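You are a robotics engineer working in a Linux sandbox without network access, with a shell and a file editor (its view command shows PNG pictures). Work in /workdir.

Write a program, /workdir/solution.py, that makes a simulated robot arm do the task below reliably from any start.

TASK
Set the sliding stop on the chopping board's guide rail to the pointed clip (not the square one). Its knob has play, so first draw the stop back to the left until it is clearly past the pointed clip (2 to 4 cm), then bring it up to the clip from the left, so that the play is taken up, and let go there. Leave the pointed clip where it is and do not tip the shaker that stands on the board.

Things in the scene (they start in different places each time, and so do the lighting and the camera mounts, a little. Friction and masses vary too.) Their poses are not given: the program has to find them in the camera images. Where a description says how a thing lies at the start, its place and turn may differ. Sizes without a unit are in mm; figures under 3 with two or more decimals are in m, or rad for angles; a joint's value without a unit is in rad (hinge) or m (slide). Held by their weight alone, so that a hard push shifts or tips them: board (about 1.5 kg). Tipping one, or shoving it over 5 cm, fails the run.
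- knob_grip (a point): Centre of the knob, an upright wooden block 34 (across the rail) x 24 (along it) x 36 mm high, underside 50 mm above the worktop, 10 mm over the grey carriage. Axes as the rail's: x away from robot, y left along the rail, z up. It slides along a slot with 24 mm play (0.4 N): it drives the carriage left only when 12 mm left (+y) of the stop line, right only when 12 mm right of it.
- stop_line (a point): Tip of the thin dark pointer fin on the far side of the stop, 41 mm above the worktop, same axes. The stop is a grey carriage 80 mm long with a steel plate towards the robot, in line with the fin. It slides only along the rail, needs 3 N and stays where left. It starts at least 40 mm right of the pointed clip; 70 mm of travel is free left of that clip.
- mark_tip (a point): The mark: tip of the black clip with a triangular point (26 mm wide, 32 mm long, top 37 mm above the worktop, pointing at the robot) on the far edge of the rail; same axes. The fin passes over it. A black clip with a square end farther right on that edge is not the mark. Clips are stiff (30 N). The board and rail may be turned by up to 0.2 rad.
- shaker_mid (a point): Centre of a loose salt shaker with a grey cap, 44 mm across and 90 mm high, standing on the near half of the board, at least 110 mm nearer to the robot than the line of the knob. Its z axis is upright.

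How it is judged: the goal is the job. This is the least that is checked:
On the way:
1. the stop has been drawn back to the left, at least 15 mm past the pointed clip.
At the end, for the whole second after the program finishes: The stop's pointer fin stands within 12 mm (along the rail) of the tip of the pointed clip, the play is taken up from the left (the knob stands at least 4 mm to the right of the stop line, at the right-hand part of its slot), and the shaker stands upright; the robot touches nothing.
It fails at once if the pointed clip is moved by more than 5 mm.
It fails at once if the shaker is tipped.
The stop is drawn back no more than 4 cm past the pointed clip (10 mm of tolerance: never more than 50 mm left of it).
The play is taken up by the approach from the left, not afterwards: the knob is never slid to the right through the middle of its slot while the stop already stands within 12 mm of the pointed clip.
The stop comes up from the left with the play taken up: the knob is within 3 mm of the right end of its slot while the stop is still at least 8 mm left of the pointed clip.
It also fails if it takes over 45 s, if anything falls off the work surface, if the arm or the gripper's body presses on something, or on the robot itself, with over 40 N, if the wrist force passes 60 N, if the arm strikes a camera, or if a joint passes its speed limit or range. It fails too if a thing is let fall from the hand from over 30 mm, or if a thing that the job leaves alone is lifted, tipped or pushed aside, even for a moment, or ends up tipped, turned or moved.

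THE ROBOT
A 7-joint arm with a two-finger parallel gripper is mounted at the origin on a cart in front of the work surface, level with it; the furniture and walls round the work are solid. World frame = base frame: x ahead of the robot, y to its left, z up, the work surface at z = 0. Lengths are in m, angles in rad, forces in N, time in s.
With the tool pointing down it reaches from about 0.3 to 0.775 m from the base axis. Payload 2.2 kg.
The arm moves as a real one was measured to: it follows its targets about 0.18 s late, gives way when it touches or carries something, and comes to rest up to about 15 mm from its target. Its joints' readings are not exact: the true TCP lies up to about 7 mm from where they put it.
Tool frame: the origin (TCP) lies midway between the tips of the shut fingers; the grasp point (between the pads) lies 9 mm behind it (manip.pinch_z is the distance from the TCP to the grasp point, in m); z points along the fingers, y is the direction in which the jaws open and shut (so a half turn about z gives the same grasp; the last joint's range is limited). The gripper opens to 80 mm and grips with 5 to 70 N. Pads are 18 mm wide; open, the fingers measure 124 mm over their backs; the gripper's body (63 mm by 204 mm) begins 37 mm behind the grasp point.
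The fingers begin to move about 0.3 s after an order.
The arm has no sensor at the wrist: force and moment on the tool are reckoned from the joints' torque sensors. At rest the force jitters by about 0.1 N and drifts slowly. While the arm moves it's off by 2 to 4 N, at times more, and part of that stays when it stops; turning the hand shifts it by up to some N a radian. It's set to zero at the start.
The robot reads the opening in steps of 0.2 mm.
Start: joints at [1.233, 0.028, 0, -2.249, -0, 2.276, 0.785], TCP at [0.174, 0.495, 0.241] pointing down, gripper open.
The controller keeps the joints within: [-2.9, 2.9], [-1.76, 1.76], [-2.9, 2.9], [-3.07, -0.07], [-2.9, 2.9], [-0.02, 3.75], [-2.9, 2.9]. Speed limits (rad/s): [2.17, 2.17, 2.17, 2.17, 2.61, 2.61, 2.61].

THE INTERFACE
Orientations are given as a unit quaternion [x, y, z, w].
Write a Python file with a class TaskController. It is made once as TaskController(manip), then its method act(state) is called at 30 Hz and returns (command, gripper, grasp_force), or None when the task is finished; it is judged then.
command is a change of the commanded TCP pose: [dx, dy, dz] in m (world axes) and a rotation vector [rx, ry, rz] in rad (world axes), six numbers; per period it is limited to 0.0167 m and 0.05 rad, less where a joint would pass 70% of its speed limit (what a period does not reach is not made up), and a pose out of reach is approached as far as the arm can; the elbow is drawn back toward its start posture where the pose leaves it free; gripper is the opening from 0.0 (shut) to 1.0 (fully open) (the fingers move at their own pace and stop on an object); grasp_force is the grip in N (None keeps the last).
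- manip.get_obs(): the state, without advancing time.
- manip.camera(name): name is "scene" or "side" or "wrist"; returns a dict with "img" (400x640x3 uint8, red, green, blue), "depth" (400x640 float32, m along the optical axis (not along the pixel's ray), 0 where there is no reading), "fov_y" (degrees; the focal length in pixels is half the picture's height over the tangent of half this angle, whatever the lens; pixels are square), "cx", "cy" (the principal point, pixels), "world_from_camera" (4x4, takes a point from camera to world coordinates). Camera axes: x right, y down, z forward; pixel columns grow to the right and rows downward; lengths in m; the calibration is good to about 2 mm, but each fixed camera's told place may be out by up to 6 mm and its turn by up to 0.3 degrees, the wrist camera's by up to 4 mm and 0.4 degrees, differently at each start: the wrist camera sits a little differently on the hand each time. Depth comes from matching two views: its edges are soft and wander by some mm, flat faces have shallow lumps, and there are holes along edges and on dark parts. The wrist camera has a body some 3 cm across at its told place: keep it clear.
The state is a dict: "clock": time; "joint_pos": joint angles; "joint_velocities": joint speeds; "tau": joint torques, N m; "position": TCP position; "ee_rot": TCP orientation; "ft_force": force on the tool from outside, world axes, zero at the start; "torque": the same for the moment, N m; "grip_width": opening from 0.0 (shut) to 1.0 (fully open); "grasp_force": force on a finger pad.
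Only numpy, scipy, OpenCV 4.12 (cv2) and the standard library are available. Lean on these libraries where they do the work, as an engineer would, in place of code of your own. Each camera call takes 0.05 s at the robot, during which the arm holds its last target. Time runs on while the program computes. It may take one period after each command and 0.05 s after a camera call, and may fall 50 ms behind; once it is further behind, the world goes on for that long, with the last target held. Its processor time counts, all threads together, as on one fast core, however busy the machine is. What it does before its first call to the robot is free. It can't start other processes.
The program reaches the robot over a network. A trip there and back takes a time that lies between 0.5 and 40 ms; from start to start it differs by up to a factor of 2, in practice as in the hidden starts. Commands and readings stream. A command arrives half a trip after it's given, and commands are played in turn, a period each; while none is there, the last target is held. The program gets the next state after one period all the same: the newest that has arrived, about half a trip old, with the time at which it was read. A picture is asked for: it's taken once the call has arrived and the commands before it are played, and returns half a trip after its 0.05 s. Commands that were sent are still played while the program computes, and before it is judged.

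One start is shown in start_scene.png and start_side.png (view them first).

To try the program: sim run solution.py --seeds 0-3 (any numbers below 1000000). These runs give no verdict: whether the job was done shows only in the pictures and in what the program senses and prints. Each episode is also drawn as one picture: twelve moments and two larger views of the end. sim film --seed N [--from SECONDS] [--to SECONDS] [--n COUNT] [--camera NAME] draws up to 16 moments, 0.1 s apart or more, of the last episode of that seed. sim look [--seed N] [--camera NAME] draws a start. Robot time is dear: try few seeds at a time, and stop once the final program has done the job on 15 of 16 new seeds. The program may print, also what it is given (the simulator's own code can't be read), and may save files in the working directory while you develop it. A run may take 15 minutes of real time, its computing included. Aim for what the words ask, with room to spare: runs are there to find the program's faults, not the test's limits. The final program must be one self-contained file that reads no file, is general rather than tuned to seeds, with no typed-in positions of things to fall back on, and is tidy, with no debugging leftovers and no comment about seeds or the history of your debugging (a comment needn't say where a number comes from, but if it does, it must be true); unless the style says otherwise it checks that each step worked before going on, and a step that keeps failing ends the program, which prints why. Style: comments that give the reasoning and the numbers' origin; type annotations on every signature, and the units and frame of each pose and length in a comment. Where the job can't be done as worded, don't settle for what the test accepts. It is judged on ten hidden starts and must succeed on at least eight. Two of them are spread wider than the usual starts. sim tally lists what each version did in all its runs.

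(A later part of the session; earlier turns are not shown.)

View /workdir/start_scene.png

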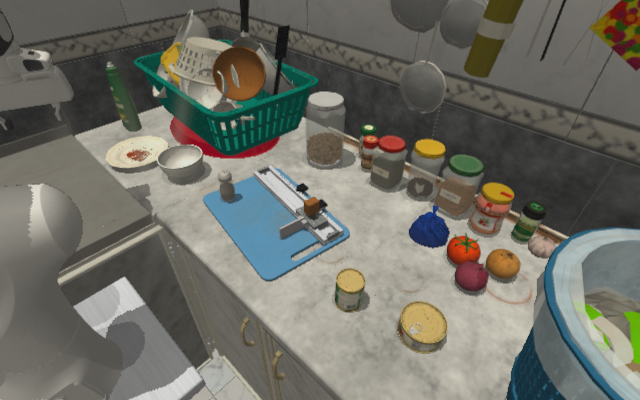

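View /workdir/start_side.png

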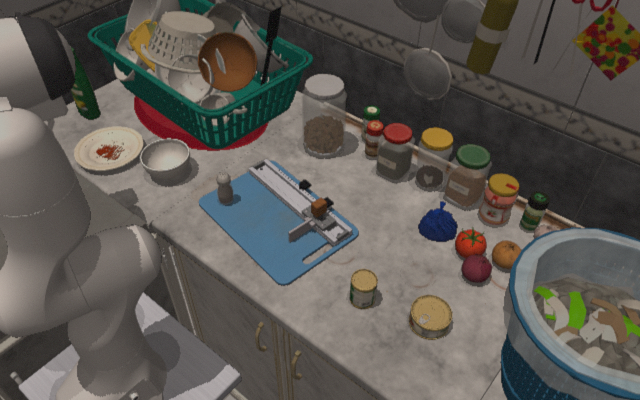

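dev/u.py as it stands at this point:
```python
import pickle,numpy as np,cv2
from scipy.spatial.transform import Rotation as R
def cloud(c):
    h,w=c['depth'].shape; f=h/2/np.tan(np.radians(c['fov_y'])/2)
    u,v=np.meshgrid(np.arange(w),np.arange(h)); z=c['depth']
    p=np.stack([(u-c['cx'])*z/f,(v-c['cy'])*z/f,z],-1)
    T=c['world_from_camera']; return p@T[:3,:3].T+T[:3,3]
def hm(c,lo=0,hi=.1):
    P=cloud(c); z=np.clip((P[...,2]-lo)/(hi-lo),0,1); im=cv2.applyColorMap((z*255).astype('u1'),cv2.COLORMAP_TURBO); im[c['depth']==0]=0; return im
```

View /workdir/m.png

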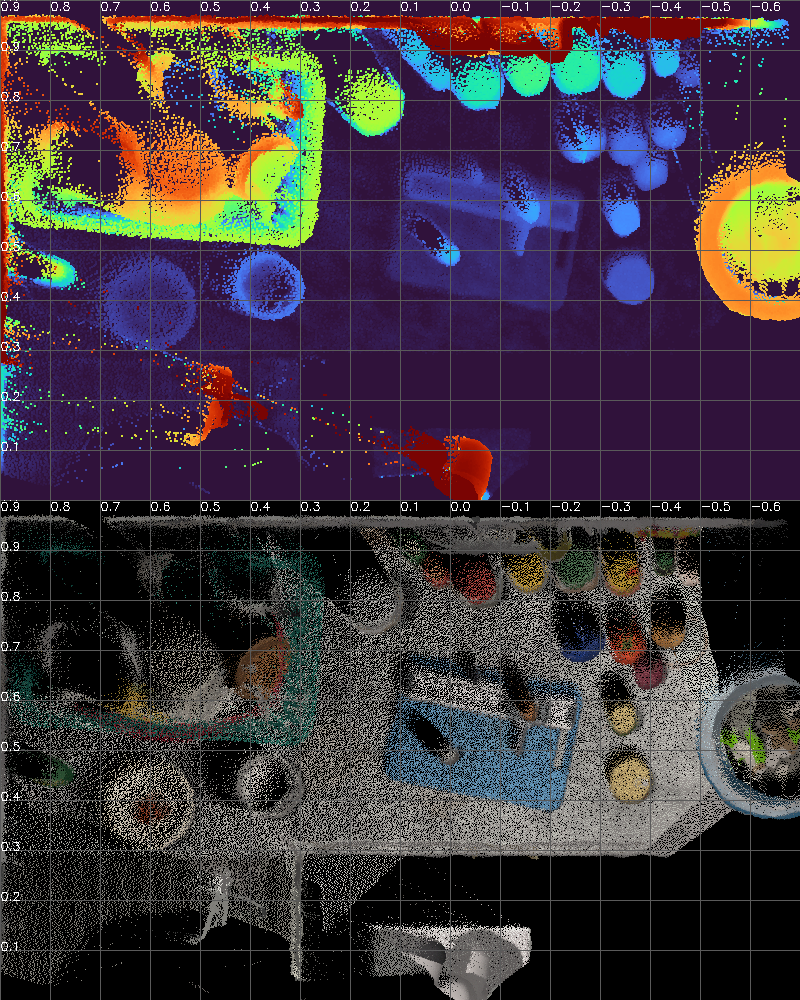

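```bash
cd /workdir; cat > dev/p1.py <<'E'
import pickle,numpy as np,cv2,time
from scipy.spatial.transform import Rotation as R
def cloud(c):
    h,w=c['depth'].shape; f=h/2/np.tan(np.radians(c['fov_y'])/2)
    u,v=np.meshgrid(np.arange(w),np.arange(h)); z=c['depth']
    p=np.stack([(u-c['cx'])*z/f,(v-c['cy'])*z/f,z],-1)
    T=c['world_from_camera']; return p@T[:3,:3].T+T[:3,3]
def coarse(c):
    P=cloud(c);hsv=cv2.cvtColor(c['img'],cv2.COLOR_RGB2HSV)
    b=(abs(hsv[...,0].astype(int)-103)<12)&(hsv[...,1]>60)&(abs(P[...,2]-.01)<.015)&(c['depth']>0)
    n,l,s,_=cv2.connectedComponentsWithStats(b.astype('u1'));b=l==1+np.argmax(s[1:,4])
    (cx,cy),(w,h),a=cv2.minAreaRect(P[b][:,:2].astype('f4'))
    yaw=(np.radians(a)+np.pi/4)%(np.pi/2)-np.pi/4
    k=(abs(hsv[...,0].astype(int)-13)<9)&(hsv[...,1]>100)&(abs(P[...,2]-.07)<.03)&(np.hypot(P[...,0]-cx,P[...,1]-cy)<.2)
    n,l,s,_=cv2.connectedComponentsWithStats(k.astype('u1'));k=l==1+np.argmax(s[1:,4])
    Q=P[k];Q=Q[Q[:,2]>np.percentile(Q[:,2],70)]
    print(cx,cy,w,h,yaw,Q.mean(0),s[1:,4])
    return Q.mean(0),yaw
class TaskController:
    def __init__(s,m): s.m=m;s.g=s.run();s.grip=1.;s.log=[];s.shots=[]
    def act(s,st):
        s.st=st
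        c=next(s.g,None)
        if c is None:
            pickle.dump((s.shots,s.log),open('/workdir/dev/d1_%d.pkl'%(abs(s.k[0])*1e4),'wb'));return None
        s.log.append((st,s.p.copy()))
        return c,s.grip,20.
    def move(s,p,r,T,wait=.6):
        p0,r0=s.p.copy(),s.r;rv=(r*r0.inv()).as_rotvec();n=int(T*30);a0=0
        for i in range(1,n+1):
            t=i/n;a=t*t*(3-2*t);s.p=p0+a*(p-p0)
            yield np.r_[(a-a0)*(p-p0),(a-a0)*rv];a0=a
        s.r=r
        for i in range(int(wait*30)): yield np.zeros(6)
        print('%.1f'%s.st['clock'],'err',np.round(1e3*(s.st['position']-p),1),np.round((R.from_quat(s.st['ee_rot'])*r.inv()).as_rotvec(),3),s.st['ft_force'].round(1),s.st['grip_width']*80)
    def shot(s,n='wrist'): s.shots.append((s.m.camera(n),s.st))
    def run(s):
        s.p=s.st['position'].copy();s.r=R.from_quat(s.st['ee_rot'])
        s.shot('scene');s.shot('side')
        k,yaw=coarse(s.shots[0][0]);k2,yaw2=coarse(s.shots[1][0]);k=(k+k2)/2;yaw=(yaw+yaw2)/2;s.k=k
        r=R.from_euler('z',yaw)*R.from_euler('x',np.pi);ey=np.array([-np.sin(yaw),np.cos(yaw),0]);ex=np.array([np.cos(yaw),np.sin(yaw),0])
        K=lambda z:np.array([k[0],k[1],z])
        yield from s.move(K(.2)+.05*ey,r,3.);s.shot()
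        yield from s.move(K(.13),r,1.);s.shot()
        yield from s.move(K(.066),r,1.2);s.shot()
        s.grip=0.
        yield from s.move(K(.066),r,.1,1.5);s.shot()
        for d in (.03,.06,.09,.06,.05):
            yield from s.move(K(.066)+d*ey,r,1.2);s.shot()
        s.grip=1.
        yield from s.move(s.p,r,.1,1.5);s.shot()
        yield from s.move(s.p+[0,0,.1],r,1.);s.shot()
E
sim run dev/p1.py --seeds 0; ls dev
```

```text
seed 0: ran (22.78 s)
  peaks (forces smoothed over 0.04 s; joint_speed as a share of its limit): {'wrist_N': 6.88, 'joint_speed': 0.25}
  printed:
    0.5372581481933594 -0.06623561680316925 0.37088969349861145 0.256375789642334 -0.1873303463436451 [ 0.57912018 -0.16670944  0.08603419] [85]
    0.5308679938316345 -0.06422394514083862 0.36968350410461426 0.25450456142425537 -0.19227450490737752 [ 0.57235176 -0.16071591  0.07943378] [  1 221]
    3.7 err [-3.3  1.1 -0.5] [-0.008 -0.007 -0.001] [ 4.1 -7.6 -1.3] 80.01987577639751
    5.4 err [-1.6  3.2 -0.3] [ 0.004  0.009 -0.025] [ 4.7 -8.6 -0.3] 80.01987577639751
    7.2 err [-3.4  2.5  1.8] [ 0.005  0.009 -0.005] [ 4.5 -5.8 -0.9] 80.01987577639751
    8.9 err [-3.5  2.1  1.3] [0.006 0.009 0.006] [ 5.  -5.6  2.9] 23.76347826086956
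    10.7 err [-4.2 -8.2  1.3] [0.005 0.01  0.006] [  1.6 -11.6   5.1] 23.76347826086956
    12.6 err [-3.3 -7.8  1.3] [0.005 0.01  0.008] [  3.2 -10.6   1.6] 23.76347826086956
    14.4 err [-3.4 -7.9  1.3] [0.005 0.007 0.008] [ 5.2 -9.9 -1.9] 23.76347826086956
    16.3 err [-0.2  5.4  1.3] [ 0.004  0.007 -0.013] [ 4.5 -5.2 -0.9] 23.76347826086956
    18.1 err [0.1 6.2 1.3] [ 0.005  0.007 -0.014] [ 3.  -8.9 -2.6] 23.76347826086956
    19.8 err [-0.4  3.6  1.3] [ 0.005  0.007 -0.018] [ 5.3 -8.  -2.3] 80.01987577639751
    21.4 err [ 2.5  3.6 -1.5] [ 0.005 -0.008 -0.018] [ 5.6 -7.1 -0.4] 80.01987577639751
seed 0 drawn, picture: /workdir/pics/film_2_0.png
1 run
d0.pkl
d1_5757.pkl
p0.py
p1.py
u.py
```

```bash
cd /workdir; python3 -c "
from dev.u import *
S,L=pickle.load(open('dev/d1_5757.pkl','rb'))
a=[c['img'][...,::-1] for c,_ in S[2:]]
cv2.imwrite('m.png',np.vstack([np.hstack(a[i:i+3]) for i in (0,3,6)]))
cv2.imwrite('m2.png',np.vstack([np.hstack([cv2.resize(x,None,fx=1.5,fy=1.5) for x in (S[i][0]['img'][...,::-1],hm(S[i][0]))]) for i in (2,8)]))
"
```

View /workdir/m.png

View /workdir/m2.png

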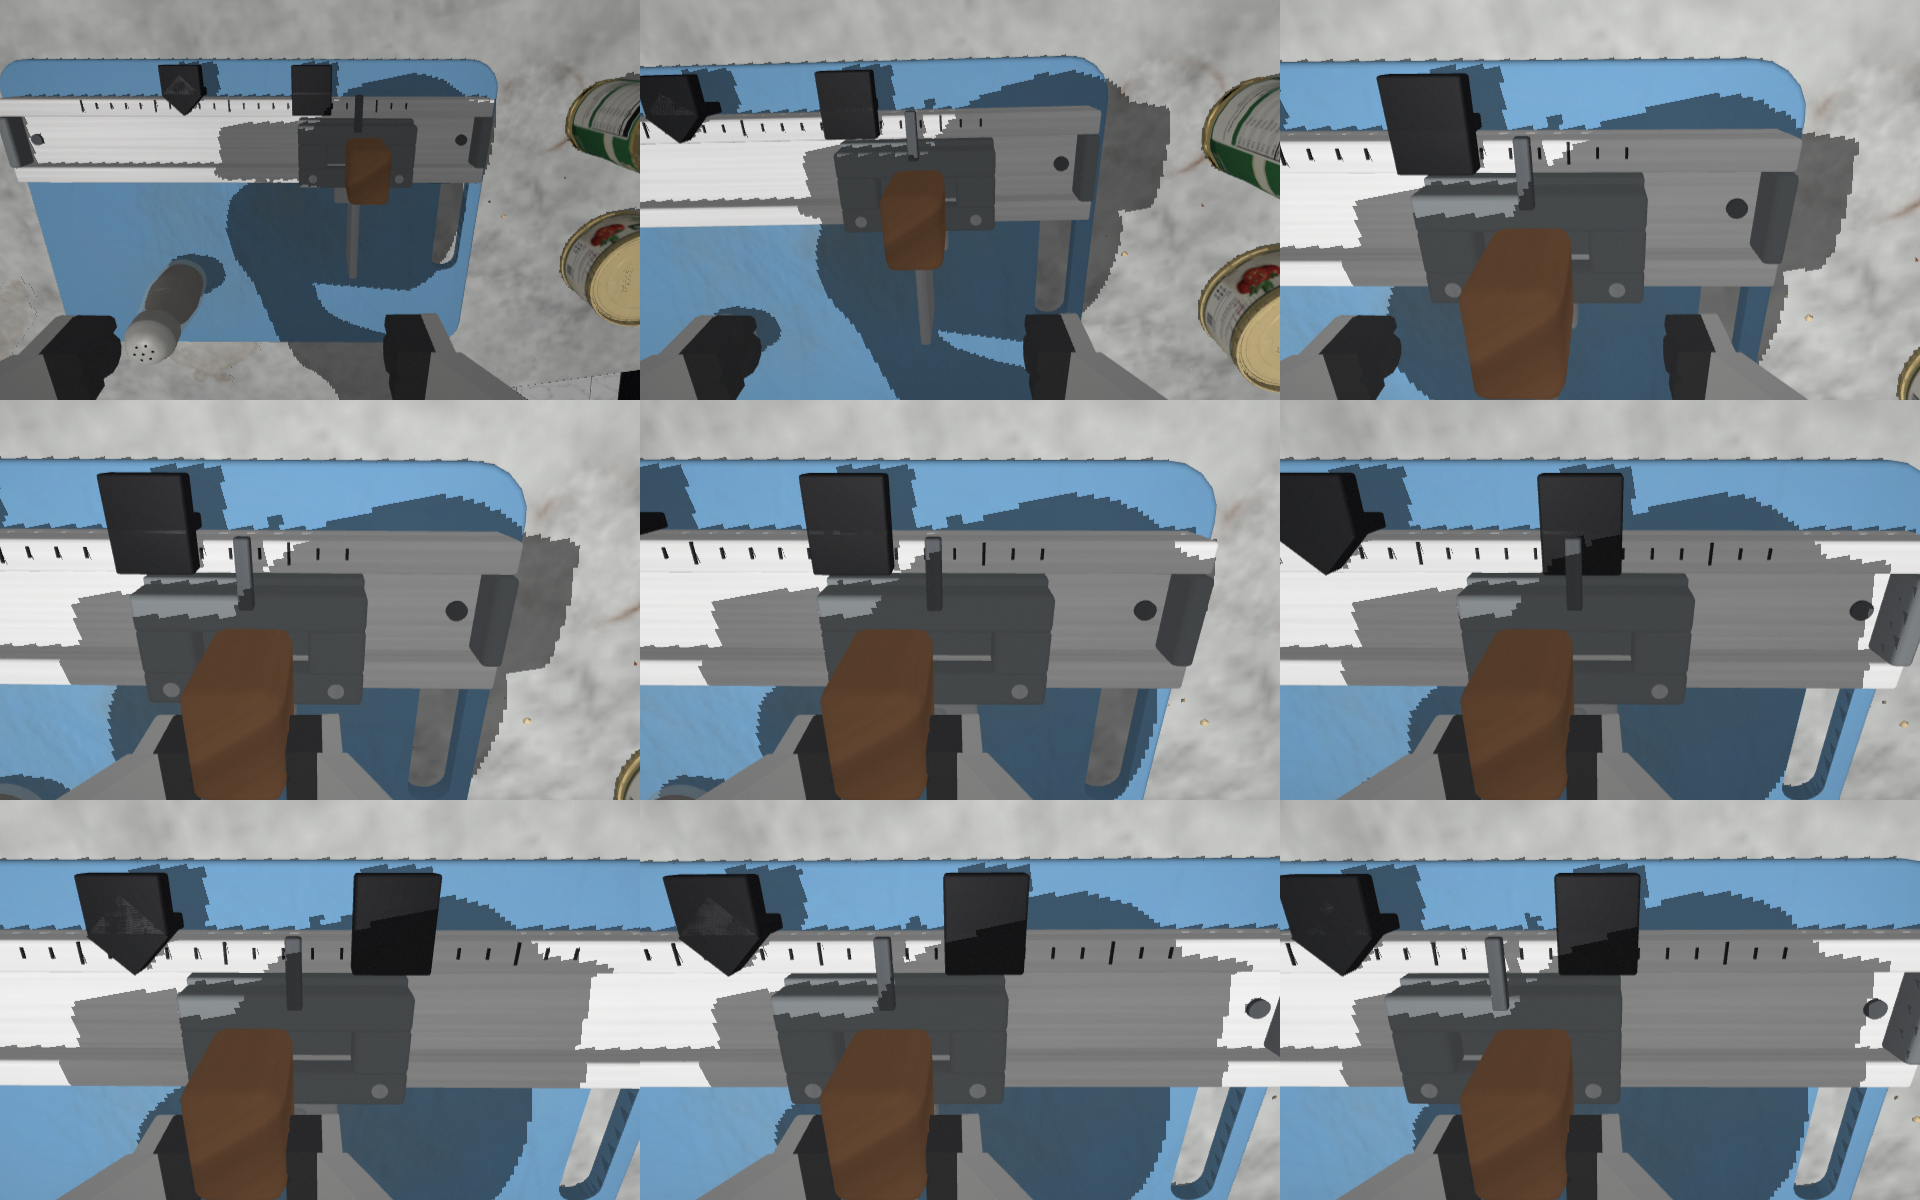

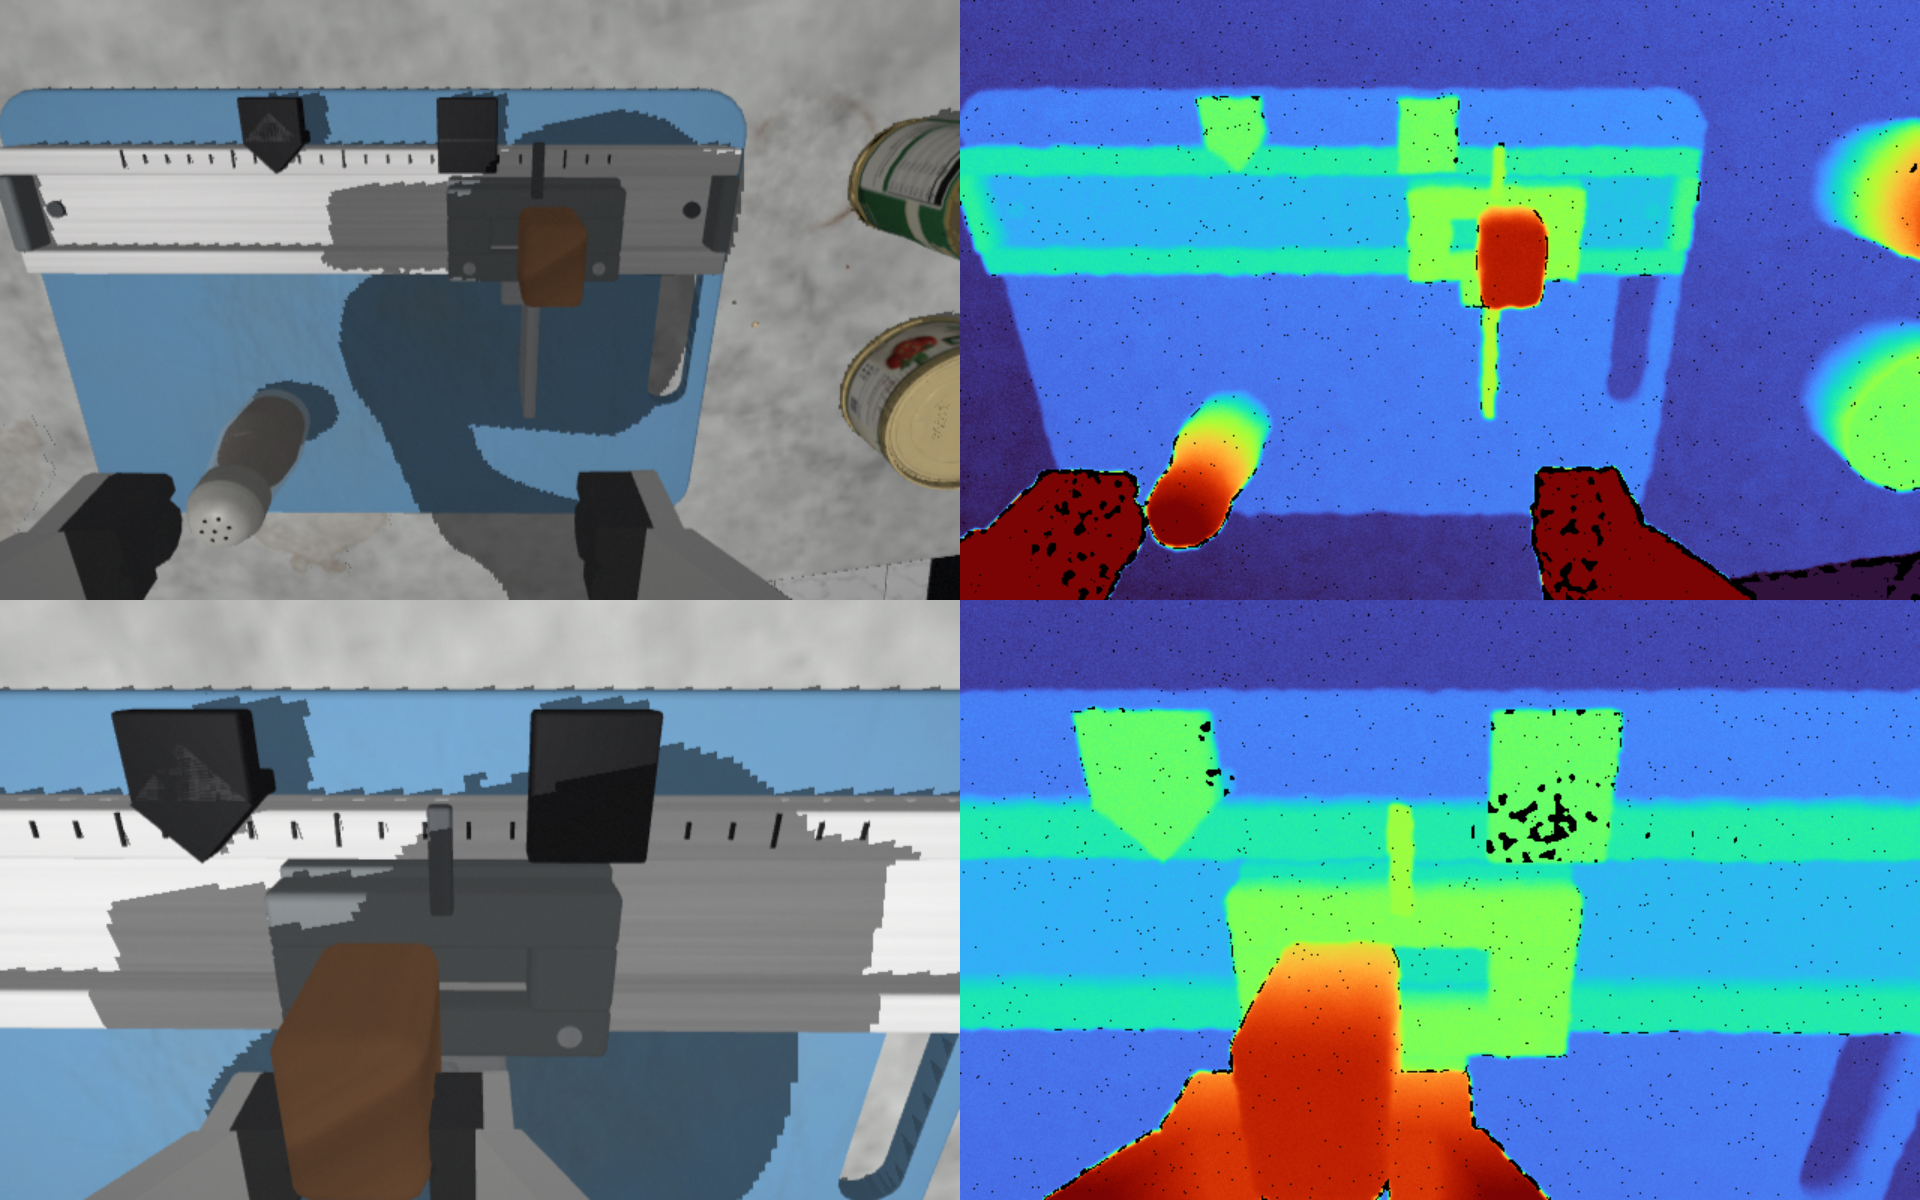

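```bash
cd /workdir; cat > dev/a.py <<'E'
from u import *
S,L=pickle.load(open('dev/d1_5757.pkl','rb'))
o=[];np.set_printoptions(linewidth=220,suppress=True,precision=1)
for i in (2,3,7,8):
  c,st=S[i];P=cloud(c);ok=c['depth']>0
  yaw=-.19;Rz=R.from_euler('z',yaw).as_matrix()
  Q=(P[ok]-[.5757,-.1637,0])@Rz*1e3;col=c['img'][ok]
  H=np.full((220,400),-1.);r=(80-Q[:,0]).astype(int);k=(300-Q[:,1]).astype(int);m=(r>=0)&(r<220)&(k>=0)&(k<400)
  np.maximum.at(H,(r[m],k[m]),Q[m,2])
  im=cv2.applyColorMap((np.clip(H/60,0,1)*255).astype('u1'),cv2.COLORMAP_TURBO)
  im=cv2.resize(im,None,fx=2.4,fy=2.4,interpolation=0);o.append(im)
  if i in(2,8):
    for k in ((120,189,270,295,303) if i==2 else (189,230,236,240,270)): print(i,'y',300-k,[(80-r,int(round(H[r,k]))) for r in range(0,190,2)])
cv2.imwrite('m.png',np.vstack([np.hstack(o[:2]),np.hstack(o[2:])]))
for st,p in L[250:600:6]: print('%.2f'%st['clock'],(p-[.5757,-.1637,0])@Rz*1e3,(st['position']-p)@Rz*1e3,st['ft_force']@Rz,round(st['grip_width']*80,1),round(st['grasp_force'],1))
E
python3 dev/a.py
```

View /workdir/m.png

```text
2 y 180 [(80, 8), (78, 8), (76, 8), (74, -1), (72, 16), (70, -1), (68, 17), (66, 16), (64, 16), (62, 16), (60, 16), (58, 17), (56, 16), (54, 16), (52, 16), (50, 17), (48, 23), (46, 35), (44, 35), (42, 36), (40, 36), (38, 35), (36, 31), (34, -1), (32, 24), (30, 24), (28, 25), (26, 25), (24, 25), (22, 23), (20, 25), (18, -1), (16, 24), (14, 24), (12, 23), (10, 23), (8, -1), (6, -1), (4, 24), (2, 24), (0, 33), (-2, 34), (-4, 34), (-6, 33), (-8, 34), (-10, -1), (-12, -1), (-14, -1), (-16, -1), (-18, -1), (-20, 15), (-22, -1), (-24, 16), (-26, 15), (-28, 16), (-30, 15), (-32, 14), (-34, 14), (-36, 14), (-38, 14), (-40, 15), (-42, 14), (-44, 15), (-46, 15), (-48, 15), (-50, 15), (-52, 14), (-54, -1), (-56, 15), (-58, 15), (-60, 13), (-62, -1), (-64, 14), (-66, 13), (-68, 14), (-70, 14), (-72, 13), (-74, -1), (-76, 14), (-78, 13), (-80, 13), (-82, -1), (-84, 14), (-86, 14), (-88, 15), (-90, 15), (-92, -1),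 (-94, 13), (-96, -1), (-98, -1), (-100, 14), (-102, 14), (-104, 15), (-106, 12), (-108, 14)]
2 y 111 [(80, 7), (78, 6), (76, 7), (74, 10), (72, 17), (70, 23), (68, 43), (66, 45), (64, 45), (62, 43), (60, 44), (58, 44), (56, 45), (54, 45), (52, 45), (50, 44), (48, 45), (46, 44), (44, 44), (42, 40), (40, 37), (38, 36), (36, 33), (34, 27), (32, 25), (30, 25), (28, 25), (26, -1), (24, 24), (22, 25), (20, 25), (18, 24), (16, 24), (14, 25), (12, 25), (10, 24), (8, 24), (6, 25), (4, 26), (2, 25), (0, 25), (-2, 35), (-4, 35), (-6, -1), (-8, 36), (-10, 34), (-12, -1), (-14, 26), (-16, -1), (-18, -1), (-20, 16), (-22, 15), (-24, 15), (-26, 17), (-28, 16), (-30, 16), (-32, 15), (-34, -1), (-36, 14), (-38, 15), (-40, 15), (-42, 15), (-44, 16), (-46, 15), (-48, 15), (-50, 14), (-52, -1), (-54, 14), (-56, 15), (-58, 15), (-60, 15), (-62, 15), (-64, 14), (-66, 15), (-68, 14), (-70, 15), (-72, 15), (-74, 14), (-76, 15), (-78, -1), (-80, 16), (-82, 15), (-84, 15), (-86, 15), (-88, 15), (-90, 15), (-92, 15), (-94, 14), (-96, -1), (-98, 14), (-100, 15), (-102, -1), (-104, -1), (-106, -1), (-108, 15)]
2 y 30 [(80, 9), (78, 9), (76, 9), (74, 10), (72, 14), (70, 18), (68, 43), (66, 45), (64, 45), (62, 45), (60, 45), (58, 44), (56, 45), (54, 46), (52, 45), (50, 46), (48, 45), (46, 45), (44, 45), (42, 44), (40, 44), (38, 43), (36, 34), (34, 31), (32, 42), (30, 47), (28, 48), (26, 48), (24, 47), (22, 48), (20, 47), (18, 47), (16, 47), (14, 47), (12, 47), (10, 47), (8, 47), (6, 46), (4, -1), (2, 47), (0, 48), (-2, 47), (-4, 47), (-6, 48), (-8, 47), (-10, 46), (-12, -1), (-14, 40), (-16, -1), (-18, -1), (-20, -1), (-22, 21), (-24, 17), (-26, 16), (-28, 17), (-30, 16), (-32, -1), (-34, 15), (-36, -1), (-38, -1), (-40, 16), (-42, 16), (-44, 16), (-46, 15), (-48, 15), (-50, 16), (-52, 14), (-54, 15), (-56, 16), (-58, 14), (-60, 15), (-62, 15), (-64, 16), (-66, 16), (-68, 16), (-70, 15), (-72, 16), (-74, 16), (-76, 16), (-78, 15), (-80, 16), (-82, 15), (-84, 16), (-86, 15), (-88, 16), (-90, 16),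 (-92, 16), (-94, 15), (-96, 16), (-98, 15), (-100, 15), (-102, 15), (-104, -1), (-106, 15), (-108, 15)]
2 y 5 [(80, 9), (78, 8), (76, 8), (74, 9), (72, 16), (70, 18), (68, 18), (66, 19), (64, 19), (62, 17), (60, 18), (58, 18), (56, 18), (54, 18), (52, 17), (50, 18), (48, 19), (46, 36), (44, 37), (42, 37), (40, 37), (38, 37), (36, 35), (34, 31), (32, 34), (30, 48), (28, 48), (26, 92), (24, 94), (22, 94), (20, 93), (18, 93), (16, 93), (14, 94), (12, 93), (10, 93), (8, 94), (6, 219), (4, 220), (2, 220), (0, 220), (-2, 220), (-4, 220), (-6, 220), (-8, 219), (-10, 220), (-12, 192), (-14, -1), (-16, -1), (-18, -1), (-20, -1), (-22, -1), (-24, 189), (-26, 48), (-28, 193), (-30, 51), (-32, 51), (-34, 50), (-36, 46), (-38, 41), (-40, 33), (-42, 32), (-44, 24), (-46, 46), (-48, 19), (-50, 39), (-52, 16), (-54, 16), (-56, 31), (-58, 21), (-60, 23), (-62, 19), (-64, 23), (-66, 44), (-68, 45), (-70, 37), (-72, 38), (-74, 37), (-76, 30), (-78, 22), (-80, 23), (-82, 22), (-84, -1), (-86, 16), (-88, -1), (-90, 16), (-92, 16), (-94, 16), (-96, -1), (-98, 16), (-100, 15), (-102, 15), (-104, 15), (-106, 15), (-108, 15)]
2 y -3 [(80, 8), (78, 9), (76, 10), (74, 10), (72, 15), (70, 19), (68, 18), (66, 19), (64, 18), (62, 19), (60, 20), (58, 18), (56, 18), (54, 17), (52, 18), (50, 19), (48, -1), (46, -1), (44, 42), (42, 42), (40, 43), (38, -1), (36, 42), (34, 39), (32, 46), (30, 47), (28, 48), (26, 91), (24, 93), (22, 94), (20, 94), (18, 92), (16, 94), (14, 93), (12, 93), (10, 93), (8, 93), (6, 229), (4, 229), (2, 228), (0, 229), (-2, 227), (-4, 226), (-6, 192), (-8, -1), (-10, -1), (-12, -1), (-14, -1), (-16, -1), (-18, -1), (-20, -1), (-22, -1), (-24, -1), (-26, -1), (-28, -1), (-30, -1), (-32, -1), (-34, -1), (-36, -1), (-38, -1), (-40, -1), (-42, -1), (-44, -1), (-46, -1), (-48, -1), (-50, -1), (-52, 40), (-54, -1), (-56, -1), (-58, -1), (-60, -1), (-62, -1), (-64, 40), (-66, -1), (-68, -1), (-70, -1), (-72, -1), (-74, -1), (-76, -1), (-78, 37), (-80, -1), (-82, -1), (-84, 33), (-86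, -1), (-88, -1), (-90, -1), (-92, -1), (-94, -1), (-96, -1), (-98, 28), (-100, -1), (-102, -1), (-104, -1), (-106, -1), (-108, 17)]
8 y 111 [(80, 8), (78, 8), (76, 7), (74, 8), (72, 16), (70, 17), (68, 45), (66, 44), (64, 44), (62, 44), (60, 44), (58, 45), (56, 44), (54, 44), (52, 44), (50, 44), (48, 43), (46, 35), (44, 37), (42, 36), (40, 35), (38, 36), (36, 34), (34, 29), (32, 25), (30, 25), (28, 31), (26, 34), (24, 36), (22, 36), (20, -1), (18, -1), (16, -1), (14, 35), (12, -1), (10, -1), (8, 102), (6, 96), (4, 89), (2, 87), (0, 36), (-2, 74), (-4, 36), (-6, 36), (-8, 36), (-10, -1), (-12, -1), (-14, -1), (-16, -1), (-18, -1), (-20, -1), (-22, -1), (-24, -1), (-26, -1), (-28, -1), (-30, -1), (-32, -1), (-34, -1), (-36, -1), (-38, -1), (-40, -1), (-42, -1), (-44, -1), (-46, -1), (-48, -1), (-50, -1), (-52, -1), (-54, -1), (-56, -1), (-58, -1), (-60, -1), (-62, -1), (-64, -1), (-66, -1), (-68, -1), (-70, -1), (-72, -1), (-74, -1), (-76, -1), (-78, -1), (-80, -1), (-82, -1), (-84, -1), (-86, -1), (-88, -1), (-90, -1), (-92, -1), (-94, -1), (-96, -1), (-98, -1), (-100, -1), (-102, -1), (-104, -1), (-106, -1), (-108, -1)]
8 y 70 [(80, 9), (78, 8), (76, 8), (74, 11), (72, 18), (70, 17), (68, 18), (66, 17), (64, 18), (62, 18), (60, 17), (58, 17), (56, 17), (54, 17), (52, 46), (50, 47), (48, 49), (46, 49), (44, 49), (42, 48), (40, 46), (38, 48), (36, 49), (34, 48), (32, 47), (30, 48), (28, 64), (26, 91), (24, 91), (22, 92), (20, 92), (18, 91), (16, 92), (14, 92), (12, 92), (10, 92), (8, 92), (6, 92), (4, 91), (2, 91), (0, 92), (-2, 91), (-4, 90), (-6, -1), (-8, 86), (-10, 85), (-12, 81), (-14, -1), (-16, 79), (-18, -1), (-20, -1), (-22, -1), (-24, -1), (-26, -1), (-28, -1), (-30, -1), (-32, -1), (-34, 66), (-36, -1), (-38, -1), (-40, -1), (-42, -1), (-44, -1), (-46, -1), (-48, -1), (-50, -1), (-52, -1), (-54, -1), (-56, -1), (-58, -1), (-60, -1), (-62, -1), (-64, -1), (-66, -1), (-68, -1), (-70, -1), (-72, -1), (-74, -1), (-76, -1), (-78, -1), (-80, -1), (-82, -1), (-84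, -1), (-86, -1), (-88, -1), (-90, -1), (-92, -1), (-94, -1), (-96, -1), (-98, -1), (-100, -1), (-102, -1), (-104, -1), (-106, -1), (-108, -1)]
8 y 64 [(80, 8), (78, 8), (76, 9), (74, 10), (72, 17), (70, 17), (68, 18), (66, 17), (64, 19), (62, 18), (60, 17), (58, 16), (56, 16), (54, 17), (52, 18), (50, 16), (48, 36), (46, 36), (44, 36), (42, 37), (40, 36), (38, 36), (36, 33), (34, 34), (32, 46), (30, 47), (28, 47), (26, 47), (24, 47), (22, 47), (20, 46), (18, 43), (16, 39), (14, 36), (12, 34), (10, 34), (8, 88), (6, 87), (4, 88), (2, 88), (0, 88), (-2, 88), (-4, 88), (-6, 88), (-8, 88), (-10, 46), (-12, 47), (-14, 45), (-16, -1), (-18, -1), (-20, -1), (-22, -1), (-24, -1), (-26, -1), (-28, -1), (-30, -1), (-32, -1), (-34, -1), (-36, -1), (-38, -1), (-40, -1), (-42, -1), (-44, -1), (-46, -1), (-48, -1), (-50, -1), (-52, -1), (-54, -1), (-56, -1), (-58, -1), (-60, -1), (-62, -1), (-64, -1), (-66, -1), (-68, -1), (-70, -1), (-72, -1), (-74, -1), (-76, -1), (-78, -1), (-80, -1), (-82, -1), (-84, -1), (-86, -1), (-88, -1), (-90, -1), (-92, -1), (-94, -1), (-96, -1), (-98, -1), (-100, -1), (-102, -1), (-104, -1), (-106, -1), (-108, -1)]
8 y 60 [(80, 9), (78, 8), (76, 9), (74, 8), (72, 17), (70, 17), (68, 17), (66, 17), (64, 16), (62, 17), (60, 17), (58, 17), (56, 18), (54, 17), (52, 16), (50, 18), (48, 36), (46, 36), (44, 36), (42, 36), (40, 36), (38, 36), (36, 33), (34, 34), (32, 47), (30, 47), (28, 47), (26, 47), (24, 47), (22, 46), (20, 45), (18, -1), (16, -1), (14, 36), (12, 35), (10, 34), (8, 88), (6, 89), (4, 89), (2, 88), (0, 88), (-2, 89), (-4, 88), (-6, 88), (-8, 88), (-10, 46), (-12, 48), (-14, 46), (-16, -1), (-18, -1), (-20, -1), (-22, -1), (-24, -1), (-26, -1), (-28, -1), (-30, -1), (-32, -1), (-34, -1), (-36, -1), (-38, -1), (-40, -1), (-42, -1), (-44, -1), (-46, -1), (-48, -1), (-50, -1), (-52, -1), (-54, -1), (-56, -1), (-58, -1), (-60, -1), (-62, -1), (-64, -1), (-66, -1), (-68, -1), (-70, -1), (-72, -1), (-74, -1), (-76, -1), (-78, -1), (-80, -1), (-82, -1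), (-84, -1), (-86, -1), (-88, -1), (-90, -1), (-92, -1), (-94, -1), (-96, -1), (-98, -1), (-100, -1), (-102, -1), (-104, -1), (-106, -1), (-108, -1)]
8 y 30 [(80, 9), (78, 8), (76, 8), (74, 12), (72, 18), (70, 44), (68, 45), (66, 45), (64, 44), (62, 45), (60, 45), (58, 45), (56, 45), (54, 44), (52, 44), (50, 45), (48, 44), (46, 45), (44, 44), (42, 44), (40, 44), (38, 39), (36, 35), (34, 34), (32, 46), (30, 46), (28, 47), (26, 47), (24, 47), (22, 46), (20, 46), (18, 47), (16, 47), (14, 46), (12, 47), (10, 46), (8, 47), (6, 47), (4, 46), (2, 46), (0, 47), (-2, 46), (-4, 46), (-6, 47), (-8, 46), (-10, 45), (-12, -1), (-14, 40), (-16, -1), (-18, -1), (-20, -1), (-22, 30), (-24, -1), (-26, -1), (-28, -1), (-30, 21), (-32, -1), (-34, 16), (-36, 15), (-38, 15), (-40, 16), (-42, 15), (-44, 14), (-46, 15), (-48, 15), (-50, 15), (-52, 15), (-54, 15), (-56, 15), (-58, 42), (-60, 15), (-62, 15), (-64, 15), (-66, 15), (-68, 15), (-70, 16), (-72, 15), (-74, 14), (-76, 20), (-78, 16), (-80, 14), (-82, -1), (-84, -1), (-86, -1), (-88, -1), (-90, -1), (-92, -1), (-94, -1), (-96, -1), (-98, -1), (-100, -1), (-102, -1), (-104, -1), (-106, -1), (-108, -1)]
8.60 [ 0. -0. 66.] [-3.9  1.4  1.3] [ 6.  -4.6  3. ] 23.8 19.9
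8.80 [ 0. -0. 66.] [-3.9  1.4  1.3] [ 6.  -4.6  3. ] 23.8 19.9
9.05 [ 0.   1.6 66. ] [-3.9 -0.2  1.3] [ 5.9 -4.9  2.9] 23.8 19.9
9.25 [ 0.   6.7 66. ] [-3.8 -4.9  1.3] [ 5.3 -6.1  3.7] 23.8 19.9
9.45 [ 0.  13.7 66. ] [-3.5 -8.3  1.3] [ 1.6 -7.4  3.4] 23.8 19.9
9.65 [ 0.  21.1 66. ] [-3.1 -9.7  1.3] [ 1.5 -9.7  4. ] 23.8 20.0
9.85 [ 0. 27. 66.] [-2.7 -9.3  1.3] [  2.9 -10.5   5. ] 23.8 20.0
10.05 [ 0.  29.9 66. ] [ -2.6 -10.8   1.3] [  4.6 -11.5   3.2] 23.8 19.9
10.25 [ 0. 30. 66.] [-2.6 -9.4  1.3] [  4.2 -11.    4.1] 23.8 19.9
10.45 [ 0. 30. 66.] [-2.5 -8.9  1.3] [  3.7 -11.    4.6] 23.8 19.9
10.65 [ 0. 30. 66.] [-2.5 -8.9  1.3] [  3.8 -11.1   4.8] 23.8 19.9
10.90 [ 0.  31.6 66. ] [ -2.5 -10.3   1.3] [  3.4 -10.7   5.3] 23.8 19.9
11.10 [ 0.  36.7 66. ] [ -2.5 -14.    1.3] [  3.3 -11.7   3.2] 23.8 19.9
11.30 [ 0.  43.7 66. ] [ -2.3 -16.7   1.3] [  2.4 -11.3   1.5] 23.8 19.9
11.50 [ 0.  51.1 66. ] [ -2.  -16.7   1.3] [  3.1 -10.2   1.9] 23.8 19.9
11.70 [ 0. 57. 66.] [ -1.8 -14.8   1.3] [  4.5 -10.1   2.8] 23.8 19.9
11.90 [ 0.  59.9 66. ] [ -1.8 -11.5   1.3] [  6.7 -10.    1.5] 23.8 19.9
12.10 [ 0. 60. 66.] [-1.8 -8.4  1.3] [  5.2 -10.4   1.7] 23.8 19.9
12.30 [ 0. 60. 66.] [-1.8 -8.2  1.2] [ 5.1 -9.9  1.5] 23.8 19.9
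12.50 [ 0. 60. 66.] [-1.7 -8.2  1.2] [ 5.3 -9.9  1.7] 23.8 19.9
12.75 [ 0.  61.6 66. ] [-1.7 -9.8  1.2] [ 5.1 -9.9  1.7] 23.8 19.9
12.95 [ 0.  66.7 66. ] [ -1.8 -14.1   1.2] [  5.6 -11.4   2.2] 23.8 19.9
13.15 [ 0.  73.7 66. ] [ -1.8 -16.5   1.2] [  6.1 -10.1   2. ] 23.8 19.9
13.35 [ 0.  81.1 66. ] [ -1.8 -16.4   1.3] [  4.7 -11.3   1.2] 23.8 19.9
13.55 [ 0. 87. 66.] [ -1.8 -14.7   1.3] [ 7.  -9.1 -3.1] 23.8 19.9
13.75 [ 0.  89.9 66. ] [ -1.8 -11.6   1.3] [ 10.4 -10.2  -3.5] 23.8 19.9
13.95 [ 0. 90. 66.] [-1.8 -8.7  1.3] [ 6.7 -9.3 -2. ] 23.8 19.9
14.15 [ 0. 90. 66.] [-1.8 -8.4  1.3] [ 7.  -8.8 -2. ] 23.8 19.9
14.35 [ 0. 90. 66.] [-1.8 -8.4  1.3] [ 7.  -8.9 -2. ] 23.8 19.9
14.61 [ 0.  88.4 66. ] [-1.8 -6.9  1.3] [ 6.9 -9.  -2. ] 23.8 19.9
14.81 [ 0.  83.3 66. ] [-1.8 -1.7  1.3] [ 7.  -8.9 -2. ] 23.8 19.9
15.01 [ 0.  76.2 66. ] [-1.8  5.1  1.3] [ 6.7 -6.4 -2. ] 23.8 19.9
15.21 [ 0.  68.9 66. ] [-1.7 11.1  1.3] [ 5.7 -6.5  0.3] 23.8 19.9
15.41 [ 0. 63. 66.] [-1.5 11.5  1.3] [ 5.1 -6.4 -2.6] 23.8 19.9
15.61 [ 0.  60.1 66. ] [-1.3  8.4  1.3] [ 6.6 -5.8 -0.4] 23.8 19.9
15.81 [ 0. 60. 66.] [-1.2  5.4  1.3] [ 6.2 -4.6 -1.1] 23.8 19.9
16.01 [ 0. 60. 66.] [-1.2  5.2  1.3] [ 5.5 -4.3 -0.9] 23.8 19.9
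16.21 [ 0. 60. 66.] [-1.2  5.2  1.3] [ 5.3 -4.3 -1. ] 23.8 19.9
16.46 [ 0.  59.5 66. ] [-1.2  5.8  1.3] [ 5.4 -4.3 -0.9] 23.8 19.9
16.66 [ 0.  57.8 66. ] [-1.2  7.4  1.3] [ 5. -4. -1.] 23.8 19.9
16.86 [ 0.  55.4 66. ] [-1.2  8.4  1.3] [ 4.2 -4.2 -0.3] 23.8 19.9
17.06 [ 0. 53. 66.] [-1.1  8.4  1.3] [ 4.7 -5.1  1.1] 23.8 19.9
17.26 [ 0. 51. 66.] [-1.1  7.8  1.3] [ 3.9 -6.3  0. ] 23.8 19.9
17.46 [ 0. 50. 66.] [-1.1  6.7  1.3] [ 4.4 -8.5 -0.5] 23.8 19.9
17.66 [ 0. 50. 66.] [-1.1  6.1  1.3] [ 4.5 -8.5 -2.7] 23.8 19.9
17.86 [ 0. 50. 66.] [-1.1  6.1  1.3] [ 4.5 -8.2 -2.7] 23.8 19.9
18.06 [ 0. 50. 66.] [-1.1  6.1  1.3] [ 4.6 -8.3 -2.7] 23.8 19.9
18.31 [ 0. 50. 66.] [-1.1  6.1  1.3] [ 4.6 -8.4 -2.6] 23.8 19.9
18.51 [ 0. 50. 66.] [-1.1  6.1  1.3] [ 6.8 -9.1 -2.9] 25.0 0.0
18.71 [ 0. 50. 66.] [-1.1  4.   1.3] [ 5.8 -7.4 -2.5] 42.7 0.0
18.91 [ 0. 50. 66.] [-1.1  3.5  1.3] [ 6.7 -7.2 -2.7] 62.6 0.0
19.11 [ 0. 50. 66.] [-1.1  3.5  1.3] [ 7.1 -7.3 -2.4] 79.0 0.0
19.31 [ 0. 50. 66.] [-1.1  3.5  1.3] [ 6.6 -7.1 -2.7] 80.0 0.0
19.51 [ 0. 50. 66.] [-1.1  3.5  1.3] [ 6.7 -7.2 -2.7] 80.0 0.0
19.71 [ 0. 50. 66.] [-1.1  3.5  1.3] [ 6.8 -6.8 -2.3] 80.0 0.0
19.97 [ 0.  50.  73.4] [-1.1  3.5 -6.1] [ 6.9 -6.8 -2.2] 80.0 0.0
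20.17 [ 0.  50.  96.5] [ -0.1   3.5 -27. ] [ 6.9 -6.7 -2.1] 80.0 0.0
20.37 [  0.   50.  125.9] [  3.    3.6 -38.7] [ 6.3 -9.4 -1. ] 80.0 0.0
20.57 [  0.   50.  152.2] [  4.2   3.8 -33.4] [ 6.6 -5.8 -1.3] 80.0 0.0
```

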